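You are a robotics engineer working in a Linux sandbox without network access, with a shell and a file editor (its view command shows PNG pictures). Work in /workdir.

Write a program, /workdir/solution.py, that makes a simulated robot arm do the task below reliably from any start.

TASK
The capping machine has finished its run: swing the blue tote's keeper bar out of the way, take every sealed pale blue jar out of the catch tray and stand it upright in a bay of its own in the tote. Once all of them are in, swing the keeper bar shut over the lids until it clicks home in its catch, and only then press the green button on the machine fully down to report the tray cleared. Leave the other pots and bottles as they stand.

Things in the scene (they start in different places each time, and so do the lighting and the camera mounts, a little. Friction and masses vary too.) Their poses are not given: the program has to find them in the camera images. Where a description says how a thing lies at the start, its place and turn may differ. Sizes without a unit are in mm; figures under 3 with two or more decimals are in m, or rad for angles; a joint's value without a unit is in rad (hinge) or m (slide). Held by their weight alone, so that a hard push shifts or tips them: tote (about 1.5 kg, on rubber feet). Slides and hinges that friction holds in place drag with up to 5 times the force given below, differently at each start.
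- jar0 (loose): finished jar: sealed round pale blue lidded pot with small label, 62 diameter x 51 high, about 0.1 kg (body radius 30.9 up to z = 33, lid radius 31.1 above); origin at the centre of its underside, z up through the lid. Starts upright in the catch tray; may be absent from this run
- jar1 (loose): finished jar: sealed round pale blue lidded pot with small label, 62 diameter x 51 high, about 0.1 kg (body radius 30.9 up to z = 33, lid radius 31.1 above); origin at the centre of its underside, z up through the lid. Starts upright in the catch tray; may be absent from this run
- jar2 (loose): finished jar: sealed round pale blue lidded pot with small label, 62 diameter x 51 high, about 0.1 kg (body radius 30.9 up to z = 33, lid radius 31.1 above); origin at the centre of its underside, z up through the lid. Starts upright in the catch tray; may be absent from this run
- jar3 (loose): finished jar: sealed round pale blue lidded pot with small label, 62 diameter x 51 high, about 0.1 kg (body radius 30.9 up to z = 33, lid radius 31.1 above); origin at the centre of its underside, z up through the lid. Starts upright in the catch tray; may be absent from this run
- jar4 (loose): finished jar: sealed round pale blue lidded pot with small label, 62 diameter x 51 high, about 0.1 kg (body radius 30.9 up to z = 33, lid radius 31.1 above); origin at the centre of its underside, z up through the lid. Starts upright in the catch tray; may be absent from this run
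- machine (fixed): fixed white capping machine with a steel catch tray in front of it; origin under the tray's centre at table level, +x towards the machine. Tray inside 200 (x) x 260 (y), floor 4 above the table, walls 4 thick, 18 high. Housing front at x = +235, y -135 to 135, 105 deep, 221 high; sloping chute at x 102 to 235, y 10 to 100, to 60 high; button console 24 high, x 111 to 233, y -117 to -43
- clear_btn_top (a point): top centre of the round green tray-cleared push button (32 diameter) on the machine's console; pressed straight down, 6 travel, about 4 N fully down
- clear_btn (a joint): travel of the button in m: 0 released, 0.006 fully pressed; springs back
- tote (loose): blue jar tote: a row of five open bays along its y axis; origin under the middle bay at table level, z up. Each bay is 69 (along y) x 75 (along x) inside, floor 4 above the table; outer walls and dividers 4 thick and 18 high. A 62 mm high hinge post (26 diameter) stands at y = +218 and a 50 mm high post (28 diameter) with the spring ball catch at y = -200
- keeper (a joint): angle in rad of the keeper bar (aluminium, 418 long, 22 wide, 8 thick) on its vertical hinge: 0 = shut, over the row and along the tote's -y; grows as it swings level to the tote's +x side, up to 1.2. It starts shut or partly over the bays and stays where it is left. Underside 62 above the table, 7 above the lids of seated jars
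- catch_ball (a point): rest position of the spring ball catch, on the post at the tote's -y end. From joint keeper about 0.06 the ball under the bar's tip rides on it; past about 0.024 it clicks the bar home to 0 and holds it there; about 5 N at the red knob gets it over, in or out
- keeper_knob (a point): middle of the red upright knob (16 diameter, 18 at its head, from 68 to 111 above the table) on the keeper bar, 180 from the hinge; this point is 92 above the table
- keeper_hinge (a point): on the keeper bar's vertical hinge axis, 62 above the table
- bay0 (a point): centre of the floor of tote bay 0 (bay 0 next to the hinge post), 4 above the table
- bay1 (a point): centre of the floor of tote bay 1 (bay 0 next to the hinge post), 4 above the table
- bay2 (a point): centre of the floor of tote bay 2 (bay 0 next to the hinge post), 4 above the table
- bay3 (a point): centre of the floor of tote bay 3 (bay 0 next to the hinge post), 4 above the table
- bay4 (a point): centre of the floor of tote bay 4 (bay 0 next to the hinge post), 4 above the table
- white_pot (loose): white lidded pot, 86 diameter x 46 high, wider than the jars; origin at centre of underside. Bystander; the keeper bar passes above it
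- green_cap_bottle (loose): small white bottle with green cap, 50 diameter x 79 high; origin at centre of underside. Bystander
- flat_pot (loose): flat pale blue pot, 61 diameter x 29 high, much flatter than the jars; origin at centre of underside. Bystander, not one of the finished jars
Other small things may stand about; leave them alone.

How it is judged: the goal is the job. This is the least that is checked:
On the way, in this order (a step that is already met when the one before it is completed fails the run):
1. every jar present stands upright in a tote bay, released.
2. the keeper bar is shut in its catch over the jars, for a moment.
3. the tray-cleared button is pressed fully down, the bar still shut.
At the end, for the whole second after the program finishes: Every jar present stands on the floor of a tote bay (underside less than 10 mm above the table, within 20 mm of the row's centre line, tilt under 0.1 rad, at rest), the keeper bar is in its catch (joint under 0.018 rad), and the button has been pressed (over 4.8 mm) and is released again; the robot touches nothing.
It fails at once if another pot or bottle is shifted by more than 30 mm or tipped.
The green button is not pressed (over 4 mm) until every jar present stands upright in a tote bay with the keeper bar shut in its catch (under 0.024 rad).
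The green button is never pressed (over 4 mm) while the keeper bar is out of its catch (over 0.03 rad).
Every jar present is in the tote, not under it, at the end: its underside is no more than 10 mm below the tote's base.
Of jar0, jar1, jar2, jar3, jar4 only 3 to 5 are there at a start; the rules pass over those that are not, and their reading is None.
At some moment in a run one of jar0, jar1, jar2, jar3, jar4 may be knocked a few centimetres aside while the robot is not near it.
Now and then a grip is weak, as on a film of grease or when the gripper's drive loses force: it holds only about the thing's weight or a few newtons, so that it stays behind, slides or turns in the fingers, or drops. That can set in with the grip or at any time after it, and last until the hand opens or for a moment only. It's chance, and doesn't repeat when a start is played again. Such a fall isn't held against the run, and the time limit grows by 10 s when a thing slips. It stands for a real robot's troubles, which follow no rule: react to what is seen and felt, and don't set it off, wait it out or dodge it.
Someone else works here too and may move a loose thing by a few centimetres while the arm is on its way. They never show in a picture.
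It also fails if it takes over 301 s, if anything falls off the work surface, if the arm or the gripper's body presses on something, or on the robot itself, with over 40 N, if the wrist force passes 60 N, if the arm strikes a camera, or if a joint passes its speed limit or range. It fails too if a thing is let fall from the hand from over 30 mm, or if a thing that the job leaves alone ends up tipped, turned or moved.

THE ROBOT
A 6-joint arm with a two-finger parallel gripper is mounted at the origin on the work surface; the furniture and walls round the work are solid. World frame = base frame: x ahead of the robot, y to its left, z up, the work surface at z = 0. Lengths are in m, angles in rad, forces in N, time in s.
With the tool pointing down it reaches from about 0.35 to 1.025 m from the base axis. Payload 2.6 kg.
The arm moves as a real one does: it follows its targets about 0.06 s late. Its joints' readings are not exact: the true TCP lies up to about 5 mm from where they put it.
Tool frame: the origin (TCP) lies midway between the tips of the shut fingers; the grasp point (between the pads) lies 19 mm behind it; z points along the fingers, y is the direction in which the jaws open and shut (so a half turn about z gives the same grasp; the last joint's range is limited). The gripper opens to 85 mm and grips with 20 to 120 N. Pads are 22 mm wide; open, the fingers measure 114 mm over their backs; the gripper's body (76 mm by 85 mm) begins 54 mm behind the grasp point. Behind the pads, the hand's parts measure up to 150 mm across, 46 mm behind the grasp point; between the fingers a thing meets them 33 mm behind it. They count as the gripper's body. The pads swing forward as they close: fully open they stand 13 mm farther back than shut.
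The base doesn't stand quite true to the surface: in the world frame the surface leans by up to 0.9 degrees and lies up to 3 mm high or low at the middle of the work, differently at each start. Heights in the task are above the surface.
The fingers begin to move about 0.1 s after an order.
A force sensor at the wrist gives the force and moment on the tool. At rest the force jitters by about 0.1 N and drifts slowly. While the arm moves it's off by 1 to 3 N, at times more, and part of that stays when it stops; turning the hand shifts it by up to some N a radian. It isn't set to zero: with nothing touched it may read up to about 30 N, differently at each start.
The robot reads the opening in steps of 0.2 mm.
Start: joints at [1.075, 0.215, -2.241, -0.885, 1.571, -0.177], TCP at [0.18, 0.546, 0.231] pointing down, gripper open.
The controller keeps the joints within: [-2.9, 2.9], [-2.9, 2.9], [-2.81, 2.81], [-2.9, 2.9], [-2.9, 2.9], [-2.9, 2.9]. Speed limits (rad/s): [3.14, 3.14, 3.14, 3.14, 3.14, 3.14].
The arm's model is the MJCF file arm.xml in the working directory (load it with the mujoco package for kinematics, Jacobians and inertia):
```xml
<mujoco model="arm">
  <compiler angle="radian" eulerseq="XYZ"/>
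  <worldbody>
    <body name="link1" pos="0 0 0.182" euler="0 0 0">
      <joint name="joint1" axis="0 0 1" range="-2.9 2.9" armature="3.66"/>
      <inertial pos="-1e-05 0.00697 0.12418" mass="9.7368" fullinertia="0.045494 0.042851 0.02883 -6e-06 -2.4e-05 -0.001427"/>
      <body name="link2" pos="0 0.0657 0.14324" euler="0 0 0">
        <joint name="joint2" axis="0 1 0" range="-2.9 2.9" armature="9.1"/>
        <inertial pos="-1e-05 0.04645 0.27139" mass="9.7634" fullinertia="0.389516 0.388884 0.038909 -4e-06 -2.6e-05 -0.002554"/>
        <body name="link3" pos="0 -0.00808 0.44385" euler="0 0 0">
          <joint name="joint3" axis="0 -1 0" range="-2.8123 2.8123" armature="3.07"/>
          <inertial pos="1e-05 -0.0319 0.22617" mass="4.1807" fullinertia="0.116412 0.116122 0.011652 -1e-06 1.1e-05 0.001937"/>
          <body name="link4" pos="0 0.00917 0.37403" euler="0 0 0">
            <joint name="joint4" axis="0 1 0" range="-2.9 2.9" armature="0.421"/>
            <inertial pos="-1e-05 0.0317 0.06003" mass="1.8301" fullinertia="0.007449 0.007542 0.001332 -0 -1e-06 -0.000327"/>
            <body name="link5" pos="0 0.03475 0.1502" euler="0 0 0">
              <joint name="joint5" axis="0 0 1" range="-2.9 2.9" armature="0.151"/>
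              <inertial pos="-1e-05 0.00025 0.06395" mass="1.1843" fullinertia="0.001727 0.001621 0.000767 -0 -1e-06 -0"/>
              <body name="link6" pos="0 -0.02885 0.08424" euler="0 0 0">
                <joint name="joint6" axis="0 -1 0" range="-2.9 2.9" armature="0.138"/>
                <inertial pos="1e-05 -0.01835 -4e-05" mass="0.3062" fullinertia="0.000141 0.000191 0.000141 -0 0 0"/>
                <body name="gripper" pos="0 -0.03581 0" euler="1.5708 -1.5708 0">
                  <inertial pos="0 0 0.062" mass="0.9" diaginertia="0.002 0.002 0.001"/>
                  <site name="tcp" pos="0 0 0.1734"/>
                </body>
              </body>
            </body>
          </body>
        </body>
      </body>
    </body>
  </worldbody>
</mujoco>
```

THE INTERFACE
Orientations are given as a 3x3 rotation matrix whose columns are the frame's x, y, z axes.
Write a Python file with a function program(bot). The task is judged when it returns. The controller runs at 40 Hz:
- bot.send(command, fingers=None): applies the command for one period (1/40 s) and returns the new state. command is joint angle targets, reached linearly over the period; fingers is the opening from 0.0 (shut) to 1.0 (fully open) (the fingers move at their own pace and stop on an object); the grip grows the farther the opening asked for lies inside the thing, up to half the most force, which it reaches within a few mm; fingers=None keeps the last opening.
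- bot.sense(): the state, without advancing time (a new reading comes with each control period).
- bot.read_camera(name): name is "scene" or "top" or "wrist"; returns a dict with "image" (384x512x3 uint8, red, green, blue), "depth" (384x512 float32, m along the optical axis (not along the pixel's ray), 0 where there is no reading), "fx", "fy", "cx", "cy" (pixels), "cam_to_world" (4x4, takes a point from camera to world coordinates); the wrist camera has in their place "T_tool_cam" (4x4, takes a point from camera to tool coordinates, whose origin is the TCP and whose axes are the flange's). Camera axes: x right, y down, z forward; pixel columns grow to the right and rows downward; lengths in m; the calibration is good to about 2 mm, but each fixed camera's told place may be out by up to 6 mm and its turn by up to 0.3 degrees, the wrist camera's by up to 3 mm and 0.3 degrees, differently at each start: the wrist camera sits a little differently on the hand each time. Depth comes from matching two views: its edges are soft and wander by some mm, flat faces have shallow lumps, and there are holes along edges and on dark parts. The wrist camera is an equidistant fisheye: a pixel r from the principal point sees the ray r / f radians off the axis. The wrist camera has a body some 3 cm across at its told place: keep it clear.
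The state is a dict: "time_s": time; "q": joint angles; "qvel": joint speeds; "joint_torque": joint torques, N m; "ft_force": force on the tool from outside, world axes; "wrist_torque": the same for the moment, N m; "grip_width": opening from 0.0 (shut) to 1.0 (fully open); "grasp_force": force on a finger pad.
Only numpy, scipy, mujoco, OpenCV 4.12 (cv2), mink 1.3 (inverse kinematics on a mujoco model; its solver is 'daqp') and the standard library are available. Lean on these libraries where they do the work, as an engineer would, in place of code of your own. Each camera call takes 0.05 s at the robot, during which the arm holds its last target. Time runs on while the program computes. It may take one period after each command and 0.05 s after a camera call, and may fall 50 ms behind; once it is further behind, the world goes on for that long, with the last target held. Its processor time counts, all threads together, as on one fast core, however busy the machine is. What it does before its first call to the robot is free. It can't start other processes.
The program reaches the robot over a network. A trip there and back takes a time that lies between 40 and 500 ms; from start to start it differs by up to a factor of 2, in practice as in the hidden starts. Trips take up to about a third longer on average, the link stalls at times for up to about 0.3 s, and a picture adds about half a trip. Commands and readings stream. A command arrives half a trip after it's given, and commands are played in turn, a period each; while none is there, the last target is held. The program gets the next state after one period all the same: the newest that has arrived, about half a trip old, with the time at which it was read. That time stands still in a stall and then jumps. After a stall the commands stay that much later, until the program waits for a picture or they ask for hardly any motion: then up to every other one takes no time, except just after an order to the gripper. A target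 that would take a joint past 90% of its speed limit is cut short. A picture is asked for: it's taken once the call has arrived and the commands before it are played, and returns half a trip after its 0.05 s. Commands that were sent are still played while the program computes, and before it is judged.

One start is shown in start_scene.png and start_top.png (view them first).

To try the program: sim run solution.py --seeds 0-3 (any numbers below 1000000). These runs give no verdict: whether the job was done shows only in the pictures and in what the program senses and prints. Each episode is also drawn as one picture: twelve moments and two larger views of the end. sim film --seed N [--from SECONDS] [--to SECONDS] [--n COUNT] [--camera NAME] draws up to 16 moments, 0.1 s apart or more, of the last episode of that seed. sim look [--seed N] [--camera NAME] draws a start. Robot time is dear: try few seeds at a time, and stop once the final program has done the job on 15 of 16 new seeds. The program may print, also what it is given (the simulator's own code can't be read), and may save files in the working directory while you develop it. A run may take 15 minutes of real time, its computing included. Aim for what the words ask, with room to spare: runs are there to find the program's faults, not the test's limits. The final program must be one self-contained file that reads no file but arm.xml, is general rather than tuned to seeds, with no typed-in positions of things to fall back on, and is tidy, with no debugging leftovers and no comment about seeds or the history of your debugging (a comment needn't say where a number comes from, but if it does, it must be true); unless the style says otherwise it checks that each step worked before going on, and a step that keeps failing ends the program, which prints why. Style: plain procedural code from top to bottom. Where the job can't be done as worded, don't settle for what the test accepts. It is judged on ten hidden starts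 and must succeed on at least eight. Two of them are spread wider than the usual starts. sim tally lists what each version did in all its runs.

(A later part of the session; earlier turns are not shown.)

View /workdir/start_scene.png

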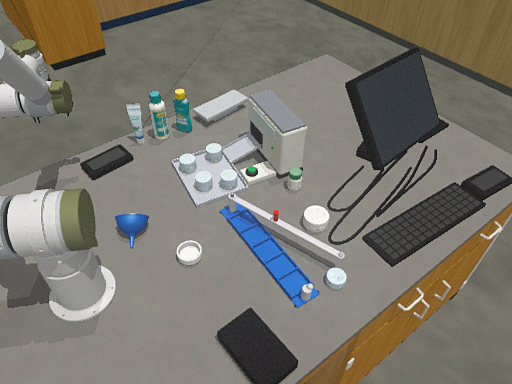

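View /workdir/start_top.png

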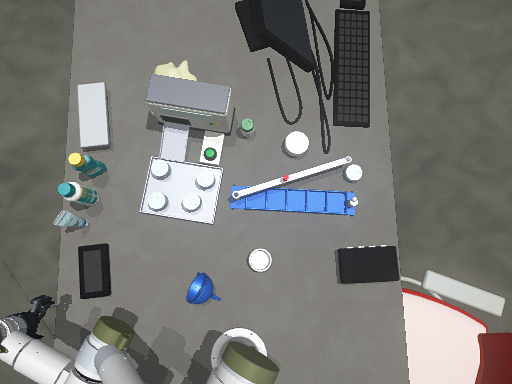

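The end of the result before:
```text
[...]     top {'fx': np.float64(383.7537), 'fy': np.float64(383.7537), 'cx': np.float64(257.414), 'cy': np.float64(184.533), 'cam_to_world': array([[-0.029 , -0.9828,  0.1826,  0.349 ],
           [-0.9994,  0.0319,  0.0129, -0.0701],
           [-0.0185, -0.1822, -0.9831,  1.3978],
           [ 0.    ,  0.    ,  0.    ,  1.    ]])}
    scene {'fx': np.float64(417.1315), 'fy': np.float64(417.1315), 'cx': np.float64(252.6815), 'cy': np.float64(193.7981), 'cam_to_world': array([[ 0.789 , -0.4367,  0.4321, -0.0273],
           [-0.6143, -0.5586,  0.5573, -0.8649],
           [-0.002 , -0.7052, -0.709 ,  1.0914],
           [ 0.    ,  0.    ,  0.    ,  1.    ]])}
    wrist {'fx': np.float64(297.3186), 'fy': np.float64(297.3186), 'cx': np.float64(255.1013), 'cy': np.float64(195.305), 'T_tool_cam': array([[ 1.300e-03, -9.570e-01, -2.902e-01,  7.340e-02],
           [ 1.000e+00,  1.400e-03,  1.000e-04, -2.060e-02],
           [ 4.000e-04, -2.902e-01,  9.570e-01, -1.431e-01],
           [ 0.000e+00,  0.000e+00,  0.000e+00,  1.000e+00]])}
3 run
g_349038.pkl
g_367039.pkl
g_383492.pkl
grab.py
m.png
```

```bash
cd /workdir; cat > dev/v.py <<'E'
import pickle,glob,numpy as np,cv2,mujoco
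def cloud(c):
    v,u=np.mgrid[:384,:512]; z=c['depth']
    P=np.stack([(u-c['cx'])/c['fx']*z,(v-c['cy'])/c['fy']*z,z],-1)
    T=c['cam_to_world']; return P@T[:3,:3].T+T[:3,3]
rows=[]
for f in sorted(glob.glob('dev/g_*.pkl'))[:2]:
    d=pickle.load(open(f,'rb'))
    for n in('top','scene'):
        P=cloud(d[n]); h=cv2.applyColorMap(np.clip((P[...,2]+.02)/.14*255,0,255).astype('u1'),cv2.COLORMAP_TURBO); h[d[n]['depth']==0]=0
        sl=np.s_[100:280,110:400] if n=='top' else np.s_[130:310,110:400]
        rows.append(cv2.resize(np.hstack([d[n]['image'][...,::-1][sl],h[sl]]),None,fx=3,fy=3,interpolation=cv2.INTER_NEAREST))
    P=cloud(d['top'])
    for u,v in [(227,206),(345,212),(196,182),(175,225),(208,288),(268,261),(270,30),(300,60)]: print(u,v,P[v,u].round(3))
cv2.imwrite('dev/m.png',np.vstack(rows[:3]))
m=mujoco.MjModel.from_xml_path('arm.xml');D=mujoco.MjData(m);D.qpos[:]=[1.075, 0.215, -2.241, -0.885, 1.571, -0.177];mujoco.mj_forward(m,D);print(D.site_xpos,D.site_xmat.reshape(3,3).round(3),D.xpos)
E
python dev/v.py
```

View /workdir/dev/m.png

```text
227 206 [0.521 0.054 0.086]
345 212 [ 0.491 -0.357  0.051]
196 182 [0.615 0.167 0.052]
175 225 [0.463 0.239 0.061]
208 288 [0.244 0.131 0.018]
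268 261 [ 0.33  -0.081  0.016]
270 30 [ 0.975 -0.106  0.411]
300 60 [ 0.96  -0.203  0.262]
227 206 [0.544 0.068 0.021]
345 212 [ 0.525 -0.355  0.002]
196 182 [0.627 0.178 0.038]
175 225 [0.472 0.24  0.067]
208 288 [0.26  0.129 0.013]
268 261 [ 0.352 -0.078  0.019]
270 30 [ 0.989 -0.077  0.404]
300 60 [ 0.962 -0.172  0.286]
[[0.17985817 0.54608573 0.23124757]] [[ 0.313  0.95  -0.   ]
 [ 0.95  -0.313 -0.   ]
 [-0.    -0.    -1.   ]] [[ 0.          0.          0.        ]
 [ 0.          0.          0.182     ]
 [-0.05778907  0.03125561  0.32524   ]
 [-0.00563287  0.11070383  0.75887097]
 [ 0.09895958  0.32336231  0.46935531]
 [ 0.13984881  0.47200844  0.46932472]
 [ 0.17991653  0.54610274  0.44045756]
 [ 0.17990664  0.5460998   0.40464757]]
```

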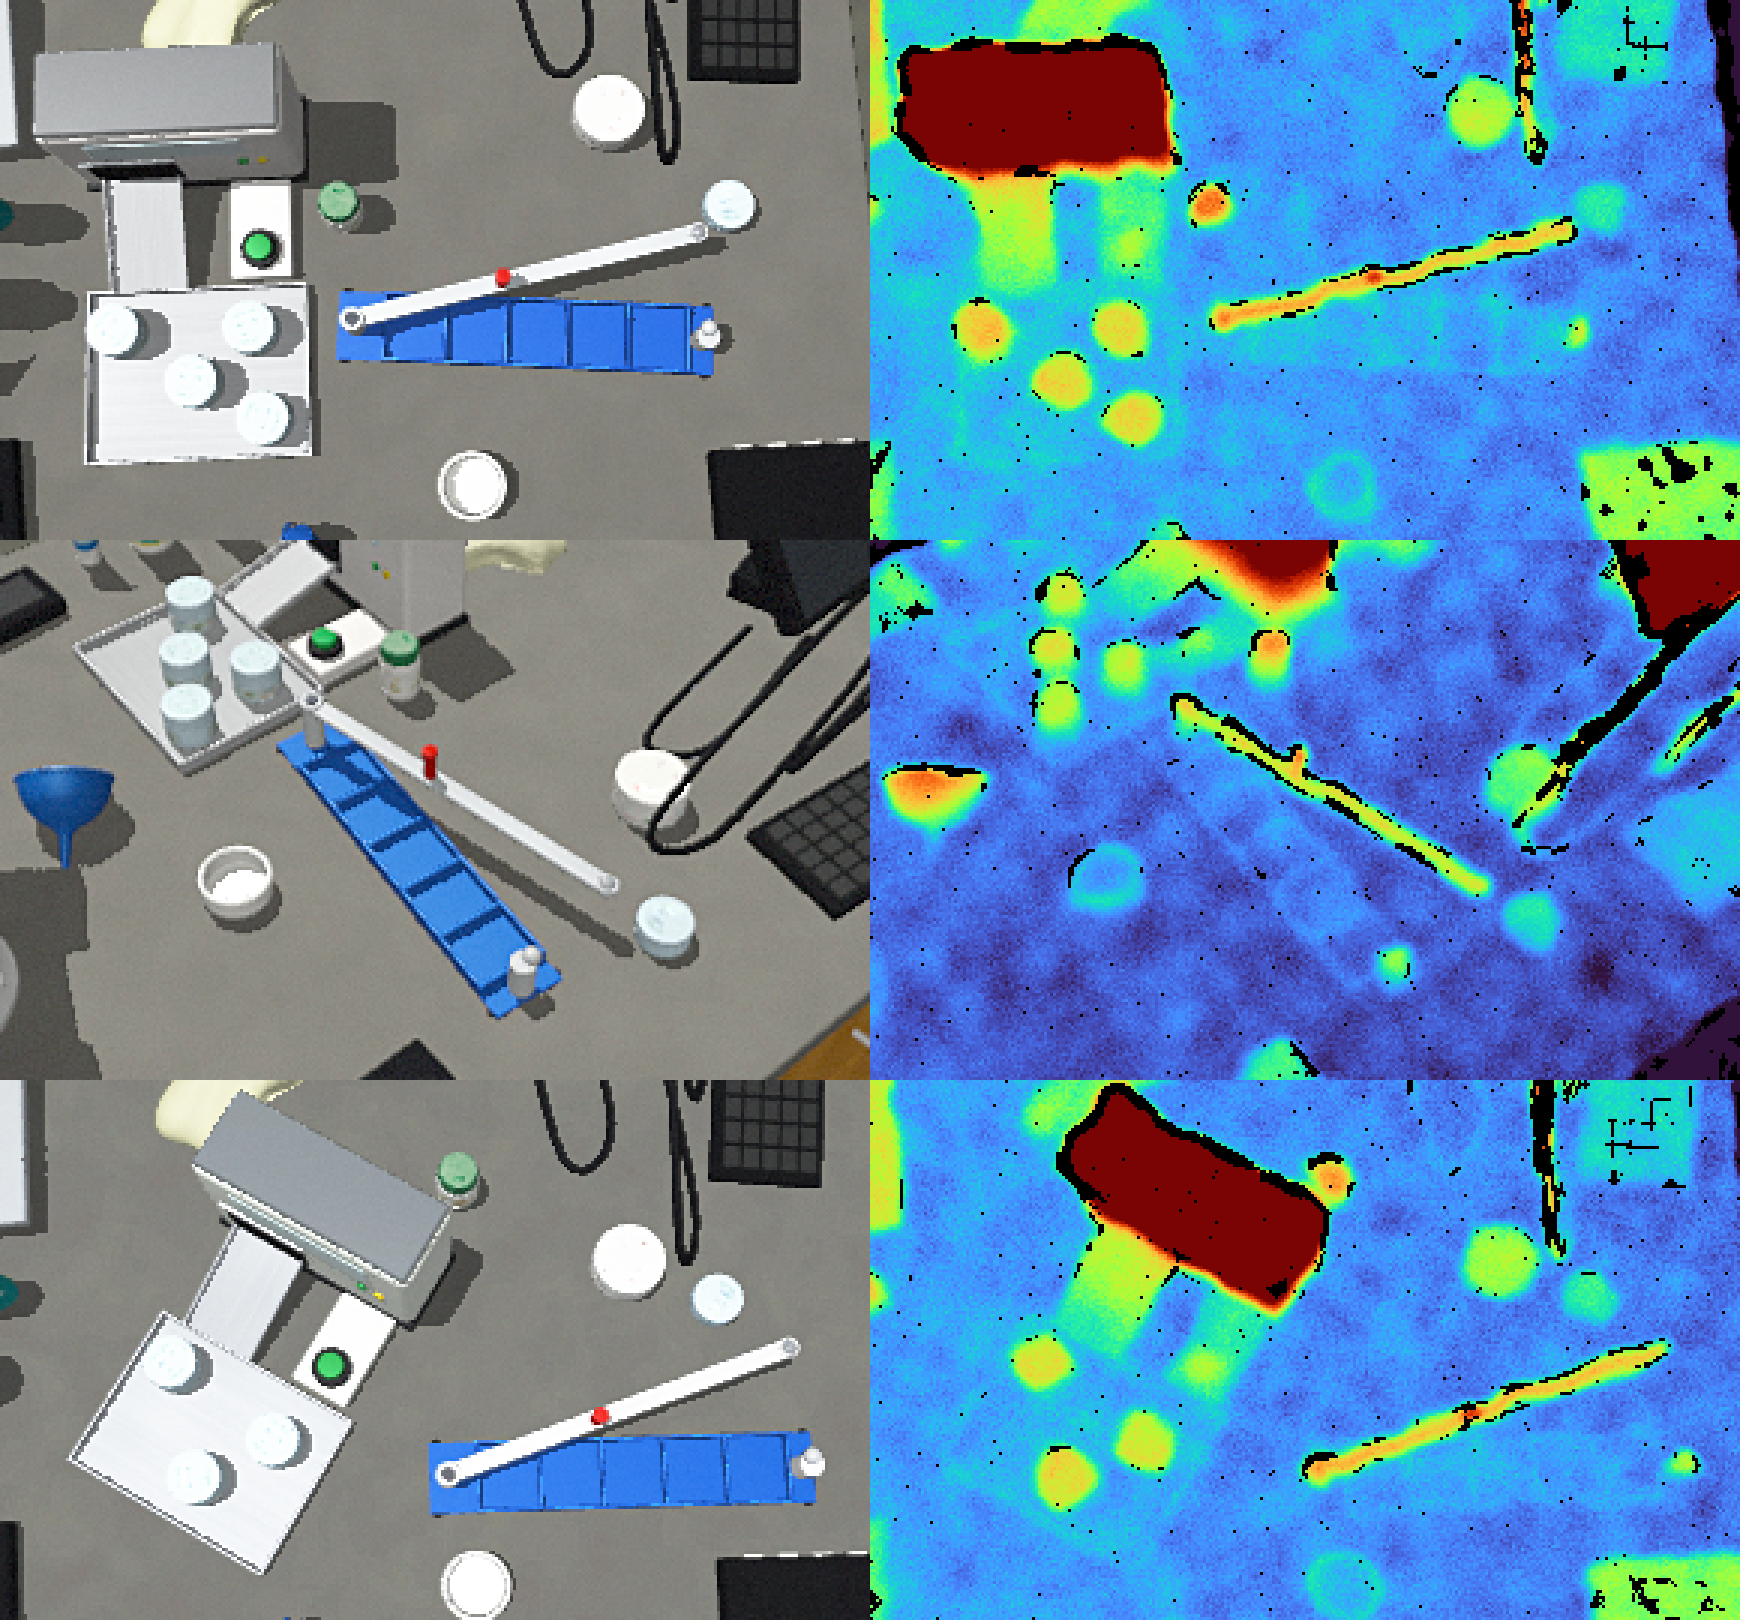

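```bash
cd /workdir; cat > dev/base.py <<'E'
import cv2, mink, mujoco, pickle
import numpy as np
from scipy import ndimage
DT=0.025
MODEL=mujoco.MjModel.from_xml_path("arm.xml")
ARM=mink.Configuration(MODEL)
TASK=mink.FrameTask("tcp","site",position_cost=1.0,orientation_cost=0.5)
def fk(q):
    ARM.update(np.array(q)); return ARM.get_transform_frame_to_world("tcp","site").as_matrix()
def ik(p,q):
    c,s=np.cos(p[3]),np.sin(p[3])
    T=np.array([[c,s,0,p[0]],[s,-c,0,p[1]],[0,0,-1,p[2]],[0,0,0,1]])
    TASK.set_target(mink.SE3.from_matrix(T)); ARM.update(np.array(q))
    for _ in range(30):
        ARM.integrate_inplace(mink.solve_ik(ARM,[TASK],1.0,"daqp",damping=1e-6),1.0)
        if np.abs(TASK.compute_error(ARM)).max()<2e-5: break
    return ARM.q.copy()
S={};LOG=[]
def step(bot,p,f=None):
    S['q']=ik(p,S['q']);S['p']=np.array(p);s=bot.send(S['q'],f);LOG.append((S['p'],S['q'],s));return s
def move(bot,p,v=0.25):
    a=S['p'];p=np.array(p);T=max(.4,np.linalg.norm((p-a)[:3])/v,abs(p[3]-a[3])/1.1)
    for t in np.linspace(0,1,int(T/DT)+1)[1:]: step(bot,a+(p-a)*(10*t**3-15*t**4+6*t**5))
def hold(bot,T,f=None):
    for _ in range(int(T/DT)): step(bot,S['p'],f)
def cloud(c):
    v,u=np.mgrid[:384,:512]; z=c['depth']
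    P=np.stack([(u-c['cx'])/c['fx']*z,(v-c['cy'])/c['fy']*z,z],-1)
    T=c['cam_to_world']; return P@T[:3,:3].T+T[:3,3]
def big(m):
    l,n=ndimage.label(m); return l==1+np.argmax(np.bincount(l.ravel())[1:])
def program(bot):
    top=bot.read_camera('top');s=bot.sense();T=fk(s['q']);S['q']=s['q'];S['p']=np.r_[T[:3,3],np.arctan2(T[1,0],T[0,0])]
    P=cloud(top);h=cv2.cvtColor(top['image'],cv2.COLOR_RGB2HSV);ok=(top['depth']>0)&(P[...,2]>-.03)&(P[...,2]<.14)
    tote=P[big(ok&(abs(h[...,0]-108.)<8)&(h[...,1]>140))].mean(0)
    knob=P[big(ok&((h[...,0]<6)|(h[...,0]>174))&(h[...,1]>140)&(h[...,2]>100))].mean(0)
    btn=P[big(ok&(abs(h[...,0]-66.)<10)&(h[...,1]>150)&(h[...,2]>90)&(P[...,2]<.06))].mean(0)
    print(tote,knob,btn)
    V=[]
    for p in [(btn[0]-.17,btn[1]+.1,.24,0),(btn[0]-.17,btn[1]+.1,.13,0),(btn[0]-.14,btn[1]+.1,.13,1.57),(btn[0]-.14,btn[1]+.1,.13,-1.57),
      (btn[0]-.14,btn[1]+.1,.16,-1.57),(*knob[:2],.16,-1.57),(*knob[:2],.16,0),(*knob[:2],.16,1.57),(*tote[:2],.24,0),(tote[0],tote[1]+.12,.13,-1.57),(tote[0],tote[1]-.07,.13,-1.57),(tote[0],tote[1]-.07,.13,1.57)]:
        move(bot,p);hold(bot,1.0);c=bot.read_camera('wrist');c['T']=fk(bot.sense()['q']);V.append(c);print(np.round((c['T'][:3,3]-p[:3])*1e3,1),bot.sense()['time_s'])
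    for d in [(.002,0,0,0)]*3+[(-.002,0,0,0)]*3+[(0,.002,0,0)]*2+[(0,-.002,0,0)]*2:
        move(bot,S['p']+d);hold(bot,.5);print(np.round((fk(bot.sense()['q'])[:3,3]-S['p'][:3])*1e3,1))
    hold(bot,1.5,0.);c=bot.read_camera('wrist');c['T']=fk(bot.sense()['q']);V.append(c)
    pickle.dump((top,V,LOG),open('/workdir/dev/w_%d.pkl'%int(abs(top['cam_to_world'][0,3])*1e6),'wb'))
E
sim run dev/base.py --seeds 6-7; ls dev
cat > dev/v2.py <<'E'
import pickle,glob,numpy as np,cv2,sys
def rays(c):
    v,u=np.mgrid[:384,:512];x=(u-c['cx'])/c['fx'];y=(v-c['cy'])/c['fy'];r=np.hypot(x,y)+1e-9;k=np.tan(r)/r
    T=c['T']@c['T_tool_cam'];return T[:3,3],np.stack([x*k,y*k,np.ones_like(x)],-1)@T[:3,:3].T
if __name__=='__main__':
  top,V,L=pickle.load(open(sorted(glob.glob('dev/w_*'))[0],'rb'));I=[]
  for i in (1,3,5,6,8,9,10,12):
    c=V[i];o,R=rays(c);P=o+R*c['depth'][...,None]
    h=cv2.applyColorMap(np.clip((P[...,2]+.02)/.14*255,0,255).astype('u1'),cv2.COLORMAP_TURBO); h[c['depth']==0]=0
    I.append(np.hstack([c['image'][...,::-1],h]))
  cv2.imwrite('dev/m.png',np.vstack([np.hstack(I[i:i+2]) for i in (0,2,4,6)]))
E
python dev/v2.py
```

View /workdir/dev/m.png

```text
seed 6: stopped at 20.03 s: the force at the wrist passed 60 N (20.03 s)
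  peaks (forces smoothed over 0.04 s; joint_speed as a share of its limit): {'wrist_N': 62.12, 'joint_speed': 0.66}; upsets: ['jar0 knocked at 19.8 s']
  printed:
    [ 0.56476471 -0.20162881  0.0101614 ] [ 0.01459415 -0.9440983  -0.01541234] [0.65487641 0.19674896 0.04620313]
    [-0. -0. -0.] 2.775
    [ 0.3 -0.4  0. ] 4.3333
    [ 0.  -0.1  0. ] 6.875
    [ 0. -0.  0.] 10.8583
    [ 0.  -0.1 -0.1] 12.5
    [-0.1  0.  -0.1] 18.975
seed 7: ran (43.32 s)
  peaks (forces smoothed over 0.04 s; joint_speed as a share of its limit): {'wrist_N': 5.76, 'joint_speed': 0.73}; upsets: ['jar2 knocked at 30.2 s']
  printed:
    [ 0.58433634 -0.16352669  0.00703486] [ 0.64634202 -0.11314694  0.08009325] [0.66440518 0.21764747 0.04784461]
    [-0.2  0.2 -0.2] 2.7667
    [ 0.3 -0.4  0. ] 4.3167
    [ 0. -0.  0.] 6.8667
    [ 0. -0.  0.] 10.85
    [ 0.  -0.  -0.1] 12.3667
    [ 0.   0.1 -0. ] 15.3083
    [0.  0.1 0. ] 17.8583
    [0.  0.1 0. ] 20.4083
    [-0.1 -0.3 -0. ] 22.9583
    [ 0.  0. -0.] 25.5167
    [-0.   0.5 -0.7] 27.3833
    [0.1 0.4 0.1] 31.3667
    [ 0.2 -1.1  1.6]
    [ 0.  0. -0.]
    [ 0.1  0.  -0. ]
    [-0.   1.3 -1.6]
    [-0.1  0.  -0. ]
    [-0.  -0.   0.1]
    [-0.1 -0.4  0.1]
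    [0.1 0.1 0.1]
    [-0.4  0.6  0.2]
    [ 0.  -0.2  0.2]
seed 6 drawn, picture: /workdir/pics/film_5_6.png
seed 7 drawn, picture: /workdir/pics/film_5_7.png
2 run
base.py
g_349038.pkl
g_367039.pkl
g_383492.pkl
grab.py
m.png
v.py
w_358169.pkl
```

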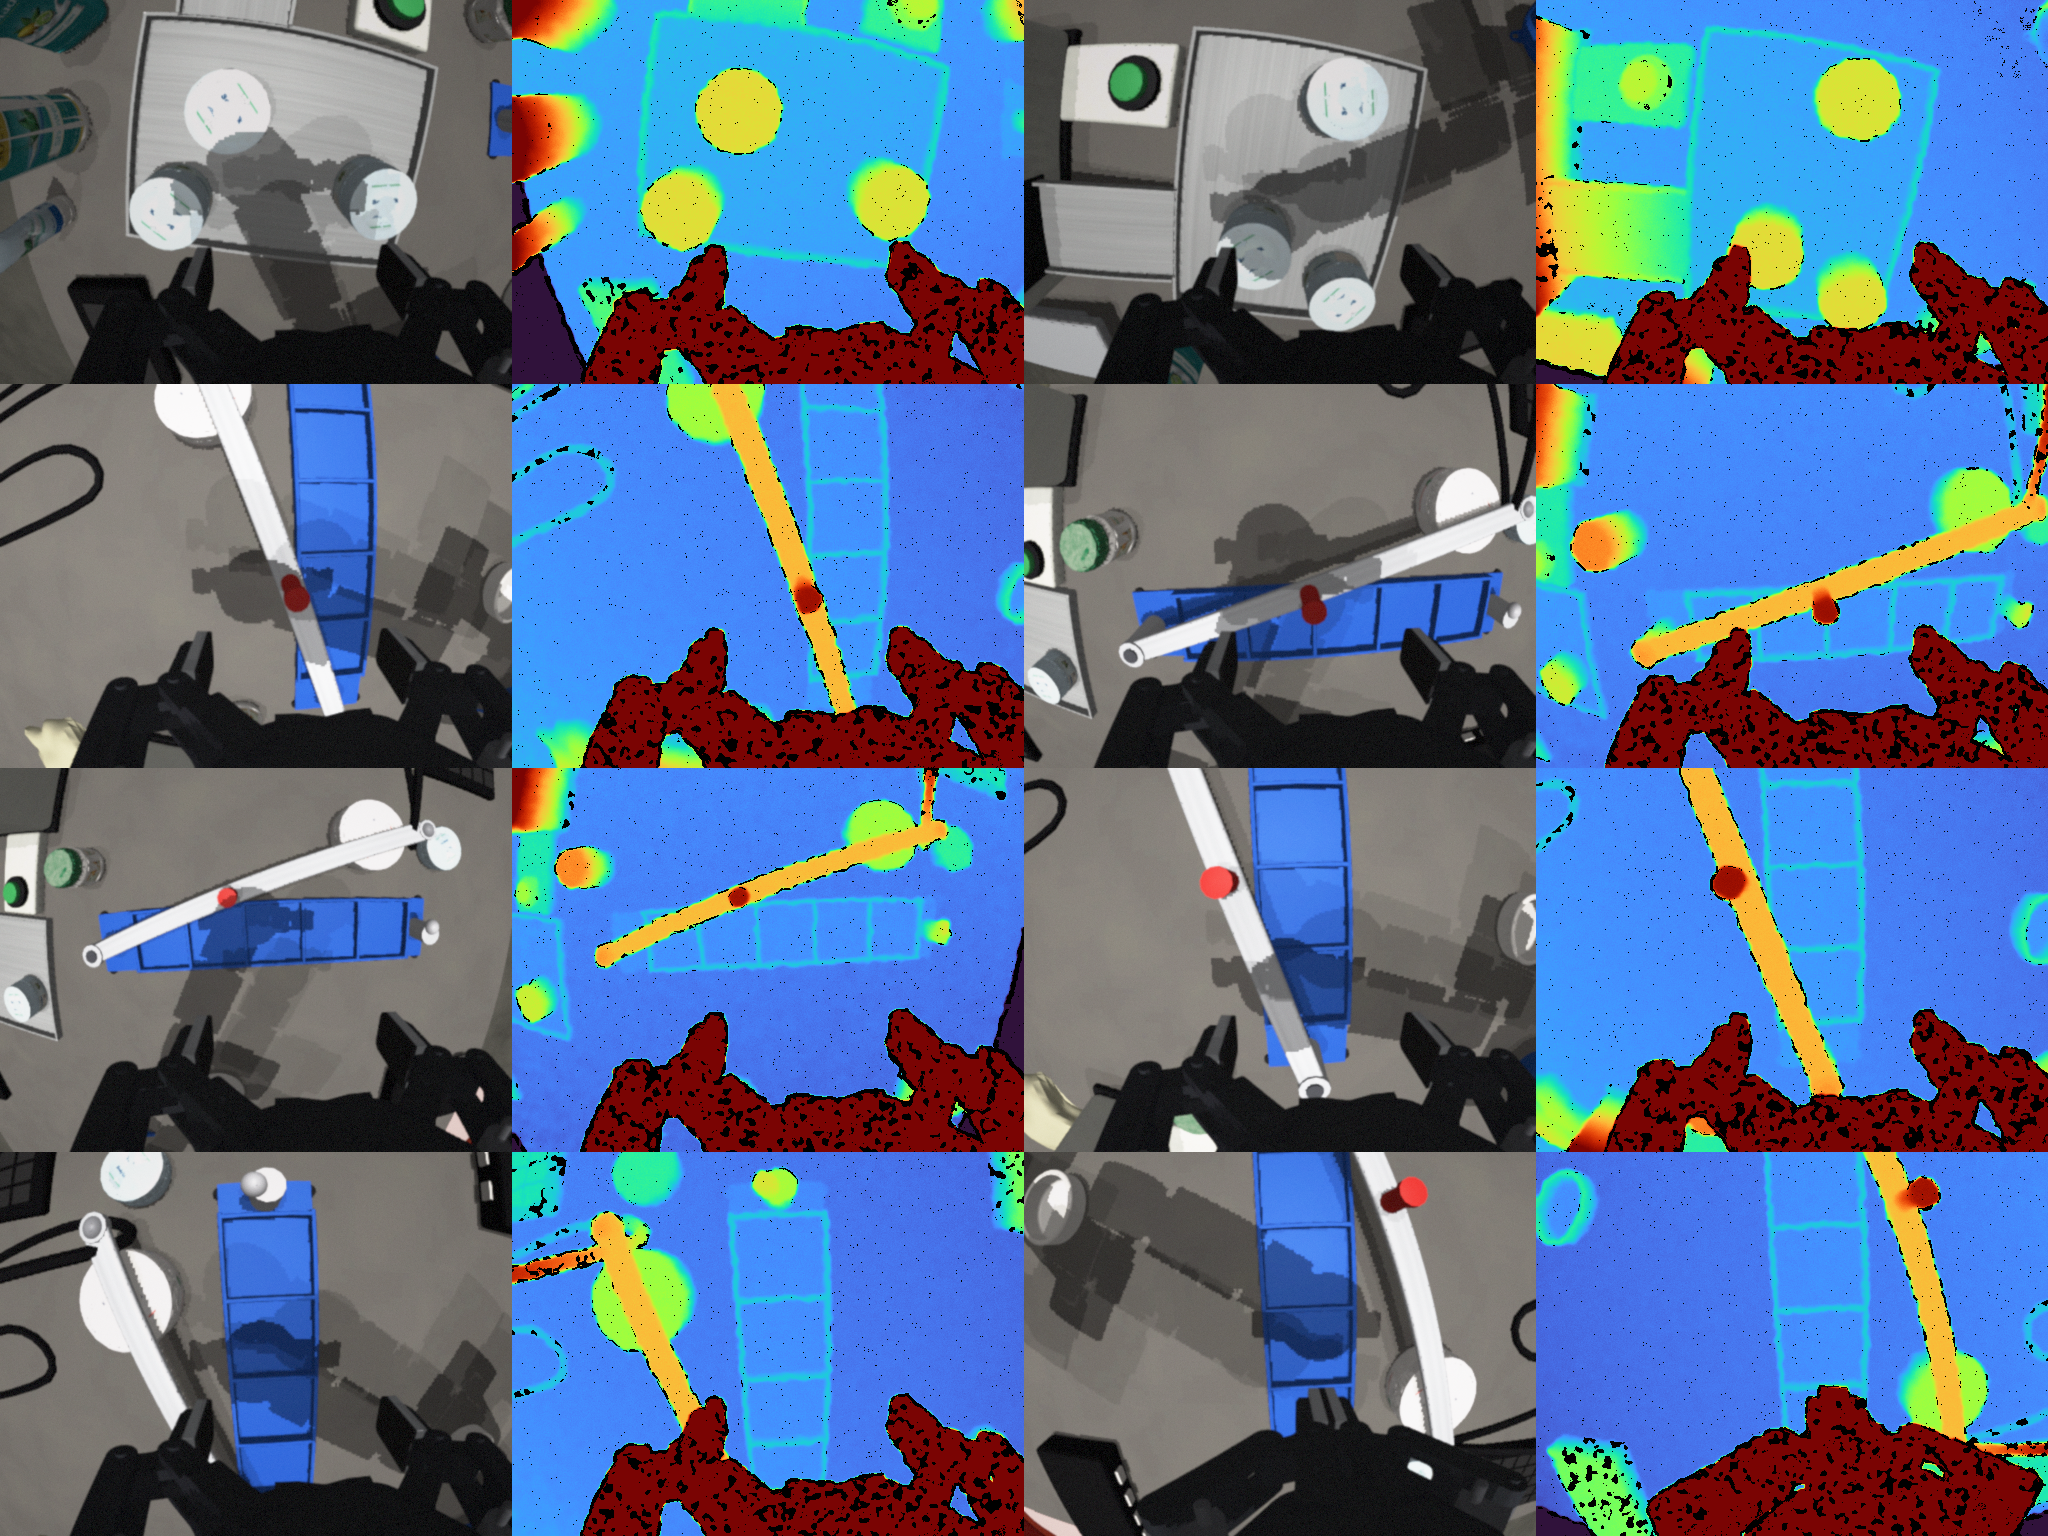

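```bash
cd /workdir; cat > dev/p1.py <<'E'
"""Clear the capping machine's catch tray into the tote, latch the keeper, press the button.

Positions are in the table frame (the base frame, levelled on the work surface), in metres.
A hand pose is (x, y, height, yaw) with the fingers pointing down; a thing's pose is (x, y, yaw).
The top camera gives the rough layout, the wrist camera everything that has to be exact.
"""
from types import SimpleNamespace

import cv2
import mink
import mujoco
import numpy as np
from scipy import ndimage
from scipy.optimize import least_squares
from scipy.spatial.transform import Rotation

PERIOD = 0.025
FULL_OPENING = 0.085
TRAVEL_HEIGHT = 0.14
SURVEY_HEIGHT = 0.22

JAR_RADIUS = 0.031
JAR_HEIGHT = 0.051
JAR_OPENING = 0.077
GRIP_DEPTH = 0.035                      # of the TCP below the lid's top
FLOOR = 0.004                           # of both tray and tote
WALL_TOP = 0.018

BAYS = np.array([[0.0, 0.146 - 0.073 * i] for i in range(5)])
HINGE = np.array([0.0, 0.218])
KNOB_ARM = 0.180
KNOB_RADIUS = 0.009
KEEPER_OPEN = 0.87
KEEPER_HOME = 0.012

# Centre lines of the walls: the x of those along y, and the y of those along x.
TOTE_WALLS = (np.array([-0.0395, 0.0395]), np.linspace(-0.1825, 0.1825, 6))
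TRAY_WALLS = (np.array([-0.102, 0.102]), np.array([-0.132, 0.132]))

CELL = 0.002
MAP_ORIGIN = np.array([0.1, -0.7])
MAP_SHAPE = (500, 700)
MAP_XY = MAP_ORIGIN + CELL * np.moveaxis(np.indices(MAP_SHAPE), 0, -1)

ARM = mink.Configuration(mujoco.MjModel.from_xml_path("arm.xml"))
TCP_TASK = mink.FrameTask("tcp", "site", position_cost=1.0, orientation_cost=0.5)


# ---------------------------------------------------------------- geometry

def heading(angle):
    return np.array([np.cos(angle), np.sin(angle)])


def wrap(angle):
    return (angle + np.pi) % (2 * np.pi) - np.pi


def turn(angle):
    return np.column_stack([heading(angle), heading(angle + np.pi / 2)])


def to_table(pose, xy):
    return np.asarray(xy) @ turn(pose[2]).T + pose[:2]


def to_local(pose, xy):
    return (np.asarray(xy) - pose[:2]) @ turn(pose[2])


def distance(a, b):
    return np.linalg.norm(np.asarray(a) - b, axis=-1)


def fit_plane(points, bands):
    """Fit z = a x + b y + c, keeping the points within each band in turn."""
    terms = np.column_stack([points[:, :2], np.ones(len(points))])
    plane = np.array([0.0, 0.0, np.median(points[:, 2])])
    for band in bands:
        near = np.abs(terms @ plane - points[:, 2]) < band
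        plane = np.linalg.lstsq(terms[near], points[near, 2], rcond=None)[0]
    return plane, np.mean(near)


def plane_frame(plane):
    frame = np.eye(4)
    frame[:3, :3] = Rotation.from_rotvec([plane[1], -plane[0], 0.0]).as_matrix()
    frame[2, 3] = plane[2]
    return frame


def tool_frame(rig, q):
    ARM.update(np.array(q))
    return np.linalg.inv(rig.table) @ ARM.get_transform_frame_to_world("tcp", "site").as_matrix()


# ---------------------------------------------------------------- pictures

def make_view(picture, camera_frame, fisheye):
    """Turn a picture into coloured points; `smooth` marks those clear of depth edges."""
    depth = picture["depth"]
    rows, columns = np.indices(depth.shape)
    x = (columns - picture["cx"]) / picture["fx"]
    y = (rows - picture["cy"]) / picture["fy"]
    if fisheye:
        angle = np.hypot(x, y) + 1e-9
        x, y = x * np.tan(angle) / angle, y * np.tan(angle) / angle
    valid = depth > 0
    points = np.stack([x * depth, y * depth, depth], axis=-1)[valid]
    points = points @ camera_frame[:3, :3].T + camera_frame[:3, 3]
    kernel = np.ones((3, 3), np.uint8)
    jump = cv2.dilate(depth, kernel) - cv2.erode(np.where(valid, depth, np.float32(9)), kernel)
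    hsv = cv2.cvtColor(picture["image"], cv2.COLOR_RGB2HSV)
    hue, saturation, value = hsv[valid].astype(int).T
    return SimpleNamespace(
        points=points, xy=points[:, :2], height=points[:, 2],
        smooth=(jump < 0.025 * depth)[valid],
        blue=(abs(hue - 110) < 12) & (saturation > 120) & (value > 25),
        red=(abs(hue - 90) > 80) & (saturation > 120) & (value > 40),
        green=(abs(hue - 66) < 14) & (saturation > 120) & (value > 40),
        pale=(saturation < 90) & (value > 55))


def height_map(points):
    """The highest point in each map cell, -1 where there is none."""
    cells = np.round((points[:, :2] - MAP_ORIGIN) / CELL).astype(int)
    inside = np.all((cells >= 0) & (cells < MAP_SHAPE), axis=1)
    heights = np.full(MAP_SHAPE, -1.0, np.float32)
    np.maximum.at(heights, tuple(cells[inside].T), points[inside, 2].astype(np.float32))
    filled = cv2.morphologyEx(heights, cv2.MORPH_CLOSE, np.ones((3, 3), np.uint8))
    return np.where(heights > -1, heights, filled)


def patches(points, gap):
    """Group points, seen from above, into patches; each is an array of cell positions."""
    mask = height_map(points) > -1
    size = int(gap / CELL) | 1
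    labels, count = ndimage.label(cv2.dilate(mask.astype(np.uint8), np.ones((size, size))))
    cells, labels = MAP_XY[mask], labels[mask]
    return sorted((cells[labels == i + 1] for i in range(count)), key=len, reverse=True)


def bounding_box(xy):
    """Centre, length, width and the direction of the width of the tightest rectangle."""
    centre, (a, b), degrees = cv2.minAreaRect((xy * 1000).astype(np.float32))
    yaw = np.radians(degrees) + (np.pi / 2 if a > b else 0.0)
    return np.array(centre) / 1000, max(a, b) / 1000, min(a, b) / 1000, yaw


def fit_walls(xy, walls, guess):
    """Refine a pose so that the points lie on the walls; also gives the share that do."""
    def misses(pose):
        local = to_local(pose, xy)
        beyond = np.maximum(np.abs(local) - [walls[0][-1], walls[1][-1]], 0)
        return np.minimum(np.hypot(np.abs(local[:, :1] - walls[0]).min(axis=1), beyond[:, 1]),
                          np.hypot(np.abs(local[:, 1:] - walls[1]).min(axis=1), beyond[:, 0]))

    if len(xy) < 100:
        return guess, 0.0
    pose = guess
    for scale in (0.006, 0.002):
        pose = least_squares(misses, pose, loss="cauchy", f_scale=scale, x_scale=[1, 1, 8]).x
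    return pose, np.mean(misses(pose) < 0.005)


def at_wall_height(view):
    return (view.height > 0.011) & (view.height < WALL_TOP + 0.005)


def find_button(view, machine):
    """Top centre of the green button on the machine's console, or None."""
    points = view.points[view.green & (view.height > 0.02) & (view.height < 0.06)]
    on_console = np.abs(to_local(machine, points[:, :2]) - [0.165, -0.08]) < [0.075, 0.05]
    points = points[on_console.all(axis=1)]
    if len(points) < 15:
        return None
    return np.append(bounding_box(patches(points, 0.006)[0])[0], np.median(points[:, 2]))


def find_machine(view):
    """Rough machine pose: the housing's top, with the button in front of it."""
    for patch in patches(view.points[view.smooth & (abs(view.height - 0.215) < 0.02)], 0.01):
        centre, length, width, yaw = bounding_box(patch)
        if 0.22 < length < 0.32 and 0.06 < width < 0.15:
            for facing in (wrap(yaw), wrap(yaw + np.pi)):
                machine = np.append(centre - 0.2875 * heading(facing), facing)
                if find_button(view, machine) is not None:
                    return machine
    raise RuntimeError("the capping machine is not in sight")


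def find_knob(view, tote):
    """Position of the red knob, on its arc about the tote's hinge, or None."""
    points = view.points[view.red & (view.height > 0.05) & (view.height < 0.125)]
    arm = to_local(tote, points[:, :2]) - HINGE
    points = points[(abs(distance(arm, 0) - KNOB_ARM) < 0.025) & (arm[:, 0] > -0.03)
                    & (arm[:, 1] < 0)]
    if len(points) < 5:
        return None
    head = points[points[:, 2] > np.percentile(points[:, 2], 80) - 0.005]
    return head[:, :2].mean(axis=0)


def find_tote(view):
    """Rough tote pose: a long blue patch, with the bar running from its hinge to the knob."""
    bar = view.xy[view.pale & (abs(view.height - 0.065) < 0.02)]
    for patch in patches(view.points[view.blue & (abs(view.height - 0.01) < 0.025)], 0.03):
        centre, length, width, yaw = bounding_box(patch)
        if not (0.38 < length < 0.5 and 0.06 < width < 0.13):
            continue
        options = []
        for facing in (wrap(yaw), wrap(yaw + np.pi)):
            tote = np.append(centre - 0.012 * heading(facing + np.pi / 2), facing)
            knob = find_knob(view, tote)
            if knob is not None:
                midway = (knob + to_table(tote, HINGE)) / 2
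                misfit = abs(distance(knob, to_table(tote, HINGE)) - KNOB_ARM)
                if np.any(distance(bar, midway) < 0.02):
                    options.append((misfit, tote))
        if options:
            return min(options, key=lambda option: option[0])[1]
    return None


def fit_tote(view, guess):
    """Exact tote pose from the tops of its walls, or None."""
    xy = view.xy[view.blue & at_wall_height(view)]
    xy = xy[np.all(np.abs(to_local(guess, xy)) < [0.09, 0.24], axis=1)]
    tote, share = fit_walls(xy, TOTE_WALLS, guess)
    return tote if share > 0.8 else None


def fit_tray(view, guess):
    """Exact machine pose from the tops of the tray's walls."""
    xy = view.xy[at_wall_height(view)]
    outside = (np.abs(to_local(guess, xy)) - [0.102, 0.132]).max(axis=1)
    machine, share = fit_walls(xy[abs(outside) < 0.025][::3], TRAY_WALLS, guess)
    if share < 0.4:
        raise RuntimeError("the catch tray is not in front of the machine")
    return machine


def keeper_angle(view, tote):
    """The keeper's angle, from the line of the bar's top face."""
    knob = find_knob(view, tote)
    if knob is None:
        raise RuntimeError("the keeper's knob is not in sight")
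    xy = to_local(tote, view.xy[view.pale & view.smooth & (abs(view.height - 0.07) < 0.006)])
    middle = to_local(tote, knob)
    along = (middle - HINGE) / distance(middle, HINGE)
    for band in (0.025, 0.016):
        bar = xy[(abs((xy - middle) @ [-along[1], along[0]]) < band)
                 & (abs((xy - HINGE) @ along - 0.21) < 0.18)]
        if len(bar) < 200:
            raise RuntimeError("the keeper bar is not in sight")
        line = cv2.fitLine(bar.astype(np.float32), cv2.DIST_L2, 0, 1e-4, 1e-4).ravel()
        along, middle = line[:2] * np.sign(line[:2] @ along), line[2:]
    return float(np.arctan2(along[0], -along[1]))


def find_jars(heights, machine):
    """Jar-sized round tops in a height map: centre, height, slope and whether it is flat."""
    local = to_local(machine, MAP_XY)
    on_machine = np.all(np.abs(local - [0.23, 0.0]) < [0.11, 0.135], axis=-1)
    mask = ndimage.binary_fill_holes((heights > 0.038) & (heights < 0.115) & ~on_machine)
    radius = CELL * cv2.distanceTransform(mask.astype(np.uint8), cv2.DIST_L2, 5)
    jars = []
    while radius.max() > 0.022:
        size, xy = radius.max(), MAP_XY.reshape(-1, 2)[radius.argmax()]
        around = distance(MAP_XY, xy) < size + 0.015
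        radius[around] = 0
        around &= mask & (heights > 0.038)
        points = np.column_stack([MAP_XY[around], heights[around]])
        if size > 0.038 or len(points) < 300:
            continue
        for _ in range(3):
            xy = points[distance(points[:, :2], xy) < JAR_RADIUS + 0.004, :2].mean(axis=0)
        middle = points[distance(points[:, :2], xy) < 0.022] - np.append(xy, 0)
        plane, share = fit_plane(middle, (0.03, 0.002))
        flat = share > 0.85
        if size > 0.027 or not flat:
            jars.append(SimpleNamespace(xy=xy, top=plane[2], slope=plane[:2], flat=flat, size=size,share=share))
    return jars
E
cat > dev/t1.py <<'E'
import sys,pickle,glob,time;sys.path.insert(0,'dev')
from p1 import *
np.set_printoptions(precision=4,suppress=True,linewidth=150)
top,V,L=pickle.load(open(glob.glob('dev/w_*')[0],'rb'))
for t in [pickle.load(open(f,'rb'))['top'] for f in glob.glob('dev/g_*')]+[top]:
    v=make_view(t,t['cam_to_world'],False);pl,sh=fit_plane(v.points[abs(v.height)<.04][::10],(.02,.01,.006));F=plane_frame(pl)
    v=make_view(t,np.linalg.inv(F)@t['cam_to_world'],False);m=find_machine(v);to=find_tote(v);b=find_button(v,m);print(pl,m,to,to_local(m,b[:2]),b[2])
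W=[make_view(c,np.linalg.inv(F)@c['T']@c['T_tool_cam'],True) for c in V]
def bare(v): return v.points[(abs(v.height)<.015)&~v.blue&(abs(to_local(m,v.xy)).max(1)>.16)][::10]
pl,_=fit_plane(np.vstack([bare(v) for v in W]),(.008,.004,.003));print(pl);F=F@plane_frame(pl)
for c in V:
    t0=time.time();v=make_view(c,np.linalg.inv(F)@c['T']@c['T_tool_cam'],True);print('view',c['T'][:3,3],c['T'][:2,0]);p,s=fit_plane(bare(v)-[*c['T'][:2,3],0],(.005,.002));print('  plane',p,s)
    tt=fit_tote(v,to);print('  tote',tt,find_tote(v),'knob',find_knob(v,to),'btn',find_button(v,m))
    try: print('  ang',keeper_angle(v,tt),distance(find_knob(v,tt),to_table(tt,HINGE)))
    except Exception as e: pass
    try: print('  tray',fit_tray(v,m))
    except Exception as e: pass
    for j in find_jars(height_map(v.points[v.smooth&(v.height<.115)]),m): print('  ',j.xy,round(j.top,4),j.slope,j.size,j.share)
    print('  t',time.time()-t0)
c=V[8];v=make_view(c,c['T_tool_cam'],True);P=v.points[v.smooth]
for c in (V[8],V[12]):
  v=make_view(c,c['T_tool_cam'],True);P=v.points[v.smooth]
  for z in np.arange(0.005,-.09,-.005):
    p=P[abs(P[:,2]-z)<.0025]
    if len(p): print(round(z,3),len(p),p[:,:2].min(0),p[:,:2].max(0),abs(p[:,1]).min().round(4))
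E
python dev/t1.py
```

```text
[0.0047 0.0113 0.0065] [0.4685 0.247  0.    ] [ 0.5078 -0.1597 -0.0709] [ 0.1485 -0.078 ] 0.03796520144500781
[-0.0007  0.0077  0.0066] [ 0.493   0.2391 -0.5468] [ 0.4604 -0.264   0.037 ] [ 0.1505 -0.0817] 0.04223156436721931
[-0.0131  0.003   0.0106] [ 0.5298  0.2469 -0.1227] [ 0.5208 -0.162  -0.0115] [ 0.1476 -0.0777] 0.03945196223441316
[ 0.0126  0.0136 -0.0032] [ 0.5288  0.3166 -0.1526] [ 0.5884 -0.16    0.0563] [ 0.1493 -0.0748] 0.03939512812030754
[-0.0013 -0.0036  0.0002]
view [0.4942 0.3178 0.2398] [1.     0.0004]
  plane [0.0029 0.0002 0.0011] 0.9208515283842795
  tote None None knob None btn [0.669  0.214  0.0472]
  tray [ 0.5365  0.3161 -0.1492]
   [0.4918 0.4076] 0.0577 [0.0132 0.0168] 0.027568998 1.0
  t 0.12809062004089355
view [0.4947 0.3172 0.13  ] [ 1.     -0.0009]
  plane [0.0027 0.0002 0.0014] 0.9225368063420158
  tote None None knob None btn [0.6603 0.2134 0.0472]
  tray [ 0.5361  0.3163 -0.1479]
   [0.5669 0.3587] 0.0587 [ 0.0055 -0.0032] 0.027968999 1.0
   [0.491  0.4071] 0.0583 [ 0.0002 -0.    ] 0.027568998 1.0
   [0.4978 0.2366] 0.0583 [ 0.0049 -0.0019] 0.027568998 1.0
  t 0.1232905387878418
view [0.5244 0.3176 0.13  ] [0.0009 1.    ]
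  plane [ 0.0056 -0.0019  0.0013] 0.9438820422535211
  tote None None knob None btn None
  tray [ 0.5377  0.3159 -0.1489]
   [0.5679 0.3587] 0.0584 [-0.0021 -0.0022] 0.028387597 1.0
   [0.4912 0.4083] 0.0581 [0.0068 0.0011] 0.027568998 1.0
  t 0.12280035018920898
view [0.5244 0.3176 0.13  ] [ 0.0007 -1.    ]
  plane [0.0042 0.0028 0.0013] 0.946100347739692
  tote None None knob None btn [0.669  0.218  0.0475]
  tray [ 0.5356  0.3187 -0.1493]
   [0.7923 0.4972] 0.0533 [-0.0145  0.0211] 0.031575195 1.0
   [0.4901 0.4076] 0.058 [0.     0.0035] 0.028 1.0
   [0.4971 0.2369] 0.0581 [0.0088 0.0037] 0.027181398 1.0
  t 0.12495541572570801
view [0.5244 0.3176 0.1599] [ 0.0007 -1.    ]
  plane [0.0043 0.0024 0.0012] 0.9484978540772532
  tote None None knob None btn [0.668  0.217  0.0473]
  tray [ 0.5361  0.3184 -0.1494]
   [0.886 0.528] 0.0538 [-0.0218  0.0147] 0.035581395 1.0
   [0.4896 0.4089] 0.0579 [0.007  0.0058] 0.027999997 0.9973753280839895
   [0.4973 0.2369] 0.0579 [0.0078 0.0005] 0.027568998 1.0
  t 0.1271514892578125
view [ 0.6464 -0.113   0.16  ] [ 0.001 -1.   ]
  plane [ 0.0008 -0.003  -0.0002] 0.9314691151919866
  tote [ 0.5874 -0.1635  0.0551] None knob [ 0.6403 -0.114 ] btn None
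  ang 0.31282264378953 0.18022284866424212
  t 0.12963271141052246
view [ 0.6464 -0.113   0.16  ] [1.     0.0002]
  plane [-0.0007 -0.0057 -0.0002] 0.9229608769988937
  tote [ 0.5873 -0.1658  0.0534] [ 0.586  -0.1661  0.0435] knob [ 0.6412 -0.1148] btn [0.6619 0.2041 0.0415]
  ang 0.3116665662969038 0.1790941849811879
  tray [ 0.5332  0.3135 -0.1479]
   [ 0.7214 -0.2702] 0.0493 [-0.1319 -0.0529] 0.030756596 0.18469656992084432
  t 0.1618800163269043
view [ 0.6464 -0.113   0.16  ] [0.0006 1.    ]
  plane [ 0.002  -0.0074 -0.0002] 0.9434569291401914
  tote [ 0.5893 -0.1654  0.0536] [ 0.5853 -0.1361  0.0581] knob [ 0.6415 -0.1151] btn None
  ang 0.31455144117895867 0.1791416270405628
   [ 0.2881 -0.4116] 0.0467 [-0.0059  0.0112] 0.034362797 1.0
  t 0.13113832473754883
view [ 0.5842 -0.1638  0.24  ] [ 1.     -0.0004]
  plane [-0.0015 -0.0063 -0.0003] 0.9256402932495478
  tote [ 0.5865 -0.1665  0.0545] [ 0.5852 -0.1651  0.0588] knob [ 0.64  -0.116] btn [0.664  0.221  0.0413]
  ang 0.3128629532886258 0.17949925417456342
  tray [ 0.5446  0.3117 -0.1453]
   [ 0.7151 -0.275 ] 0.0569 [-0.8201 -0.2904] 0.037950397 0.2099737532808399
  t 0.14958906173706055
view [ 0.5843 -0.0435  0.13  ] [ 0.0008 -1.    ]
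  plane [ 0.0014 -0.0026  0.0002] 0.9453004622496148
  tote [ 0.5879 -0.1628  0.0541] None knob [ 0.6396 -0.1131] btn None
  ang 0.3146972391250452 0.17959871705673708
   [0.9562 0.195 ] 0.0423 [-0.0253 -0.0785] 0.0275752 0.989501312335958
  t 0.1375136375427246
view [ 0.5843 -0.233   0.1293] [ 0.0014 -1.    ]
  plane [-0.0006 -0.0042 -0.0001] 0.9290114942528735
  tote [ 0.586  -0.1637  0.055 ] None knob None btn None
  t 0.12549662590026855
view [ 0.5844 -0.2331  0.1301] [0.0002 1.    ]
  plane [ 0.0003 -0.0083 -0.0002] 0.9261431320443507
  tote [ 0.588  -0.1658  0.0563] None knob [ 0.6397 -0.1161] btn None
  ang 0.3191761472292262 0.17977973988730542
   [ 0.2863 -0.4263] 0.0467 [ 0.0191 -0.0004] 0.031969 1.0
  t 0.14200735092163086
view [ 0.5842 -0.2336  0.1299] [0.001 1.   ]
  plane [ 0.0005 -0.0084 -0.0001] 0.9267957068158884
  tote [ 0.5879 -0.1656  0.0577] None knob [ 0.6395 -0.1161] btn None
  ang 0.31396468530161253 0.179987617411226
   [ 0.32   -0.4018] 0.0467 [0.0052 0.0003] 0.034 1.0
  t 0.13596796989440918
-0.02 58 [-0.0086 -0.046 ] [0.0103 0.0478] 0.0432
-0.025 188 [-0.0085 -0.0546] [0.0106 0.047 ] 0.0421
-0.03 138 [-0.0076 -0.0535] [0.0105 0.0477] 0.0423
-0.035 170 [-0.0086 -0.0534] [0.0108 0.0496] 0.0427
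-0.04 213 [-0.0087 -0.0533] [0.0104 0.0483] 0.0427
-0.045 214 [-0.0081 -0.0522] [0.0106 0.0486] 0.0416
-0.05 357 [-0.0082 -0.0478] [0.0112 0.0497] 0.0422
-0.055 43 [ 0.0043 -0.0495] [0.0121 0.0503] 0.044
-0.06 295 [-0.0188 -0.0608] [0.0132 0.0861] 0.0408
-0.065 1111 [-0.0111 -0.0718] [0.0125 0.0734] 0.0376
-0.07 1306 [-0.0102 -0.0715] [0.0121 0.0719] 0.0395
-0.075 443 [-0.0102 -0.071 ] [0.0169 0.0724] 0.0009
-0.08 1174 [-0.0142 -0.0781] [0.0171 0.0721] 0.0001
-0.085 917 [-0.0094 -0.0698] [0.0172 0.0731] 0.0
-0.01 61 [ 0.0049 -0.0103] [0.0109 0.0055] 0.0001
-0.015 75 [ 0.0049 -0.0115] [0.0108 0.0061] 0.0001
-0.02 124 [ 0.0048 -0.0118] [0.0106 0.0124] 0.0001
-0.025 112 [ 0.0056 -0.0114] [0.0111 0.0121] 0.0003
-0.03 103 [-0.001 -0.013] [0.0109 0.0147] 0.0001
-0.035 145 [-0.0834 -0.0672] [0.0108 0.161 ] 0.0
-0.04 83 [ 0.0007 -0.0104] [0.0114 0.0075] 0.0001
-0.045 216 [-0.0016 -0.0175] [0.0132 0.0212] 0.0014
-0.05 513 [-0.0097 -0.0314] [0.013  0.0317] 0.0024
-0.055 1183 [-0.0111 -0.0348] [0.0133 0.0346] 0.0021
-0.06 757 [-0.011  -0.0385] [0.0121 0.0401] 0.0037
-0.065 495 [-0.011  -0.0429] [0.0163 0.0422] 0.0044
-0.07 821 [-0.0118 -0.0454] [0.0171 0.0453] 0.0042
-0.075 1264 [-0.0108 -0.0517] [0.0171 0.0521] 0.004
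-0.08 951 [-0.0028 -0.0525] [0.0174 0.0556] 0.0
-0.085 1019 [ 0.0006 -0.0553] [0.0171 0.0556] 0.0
```

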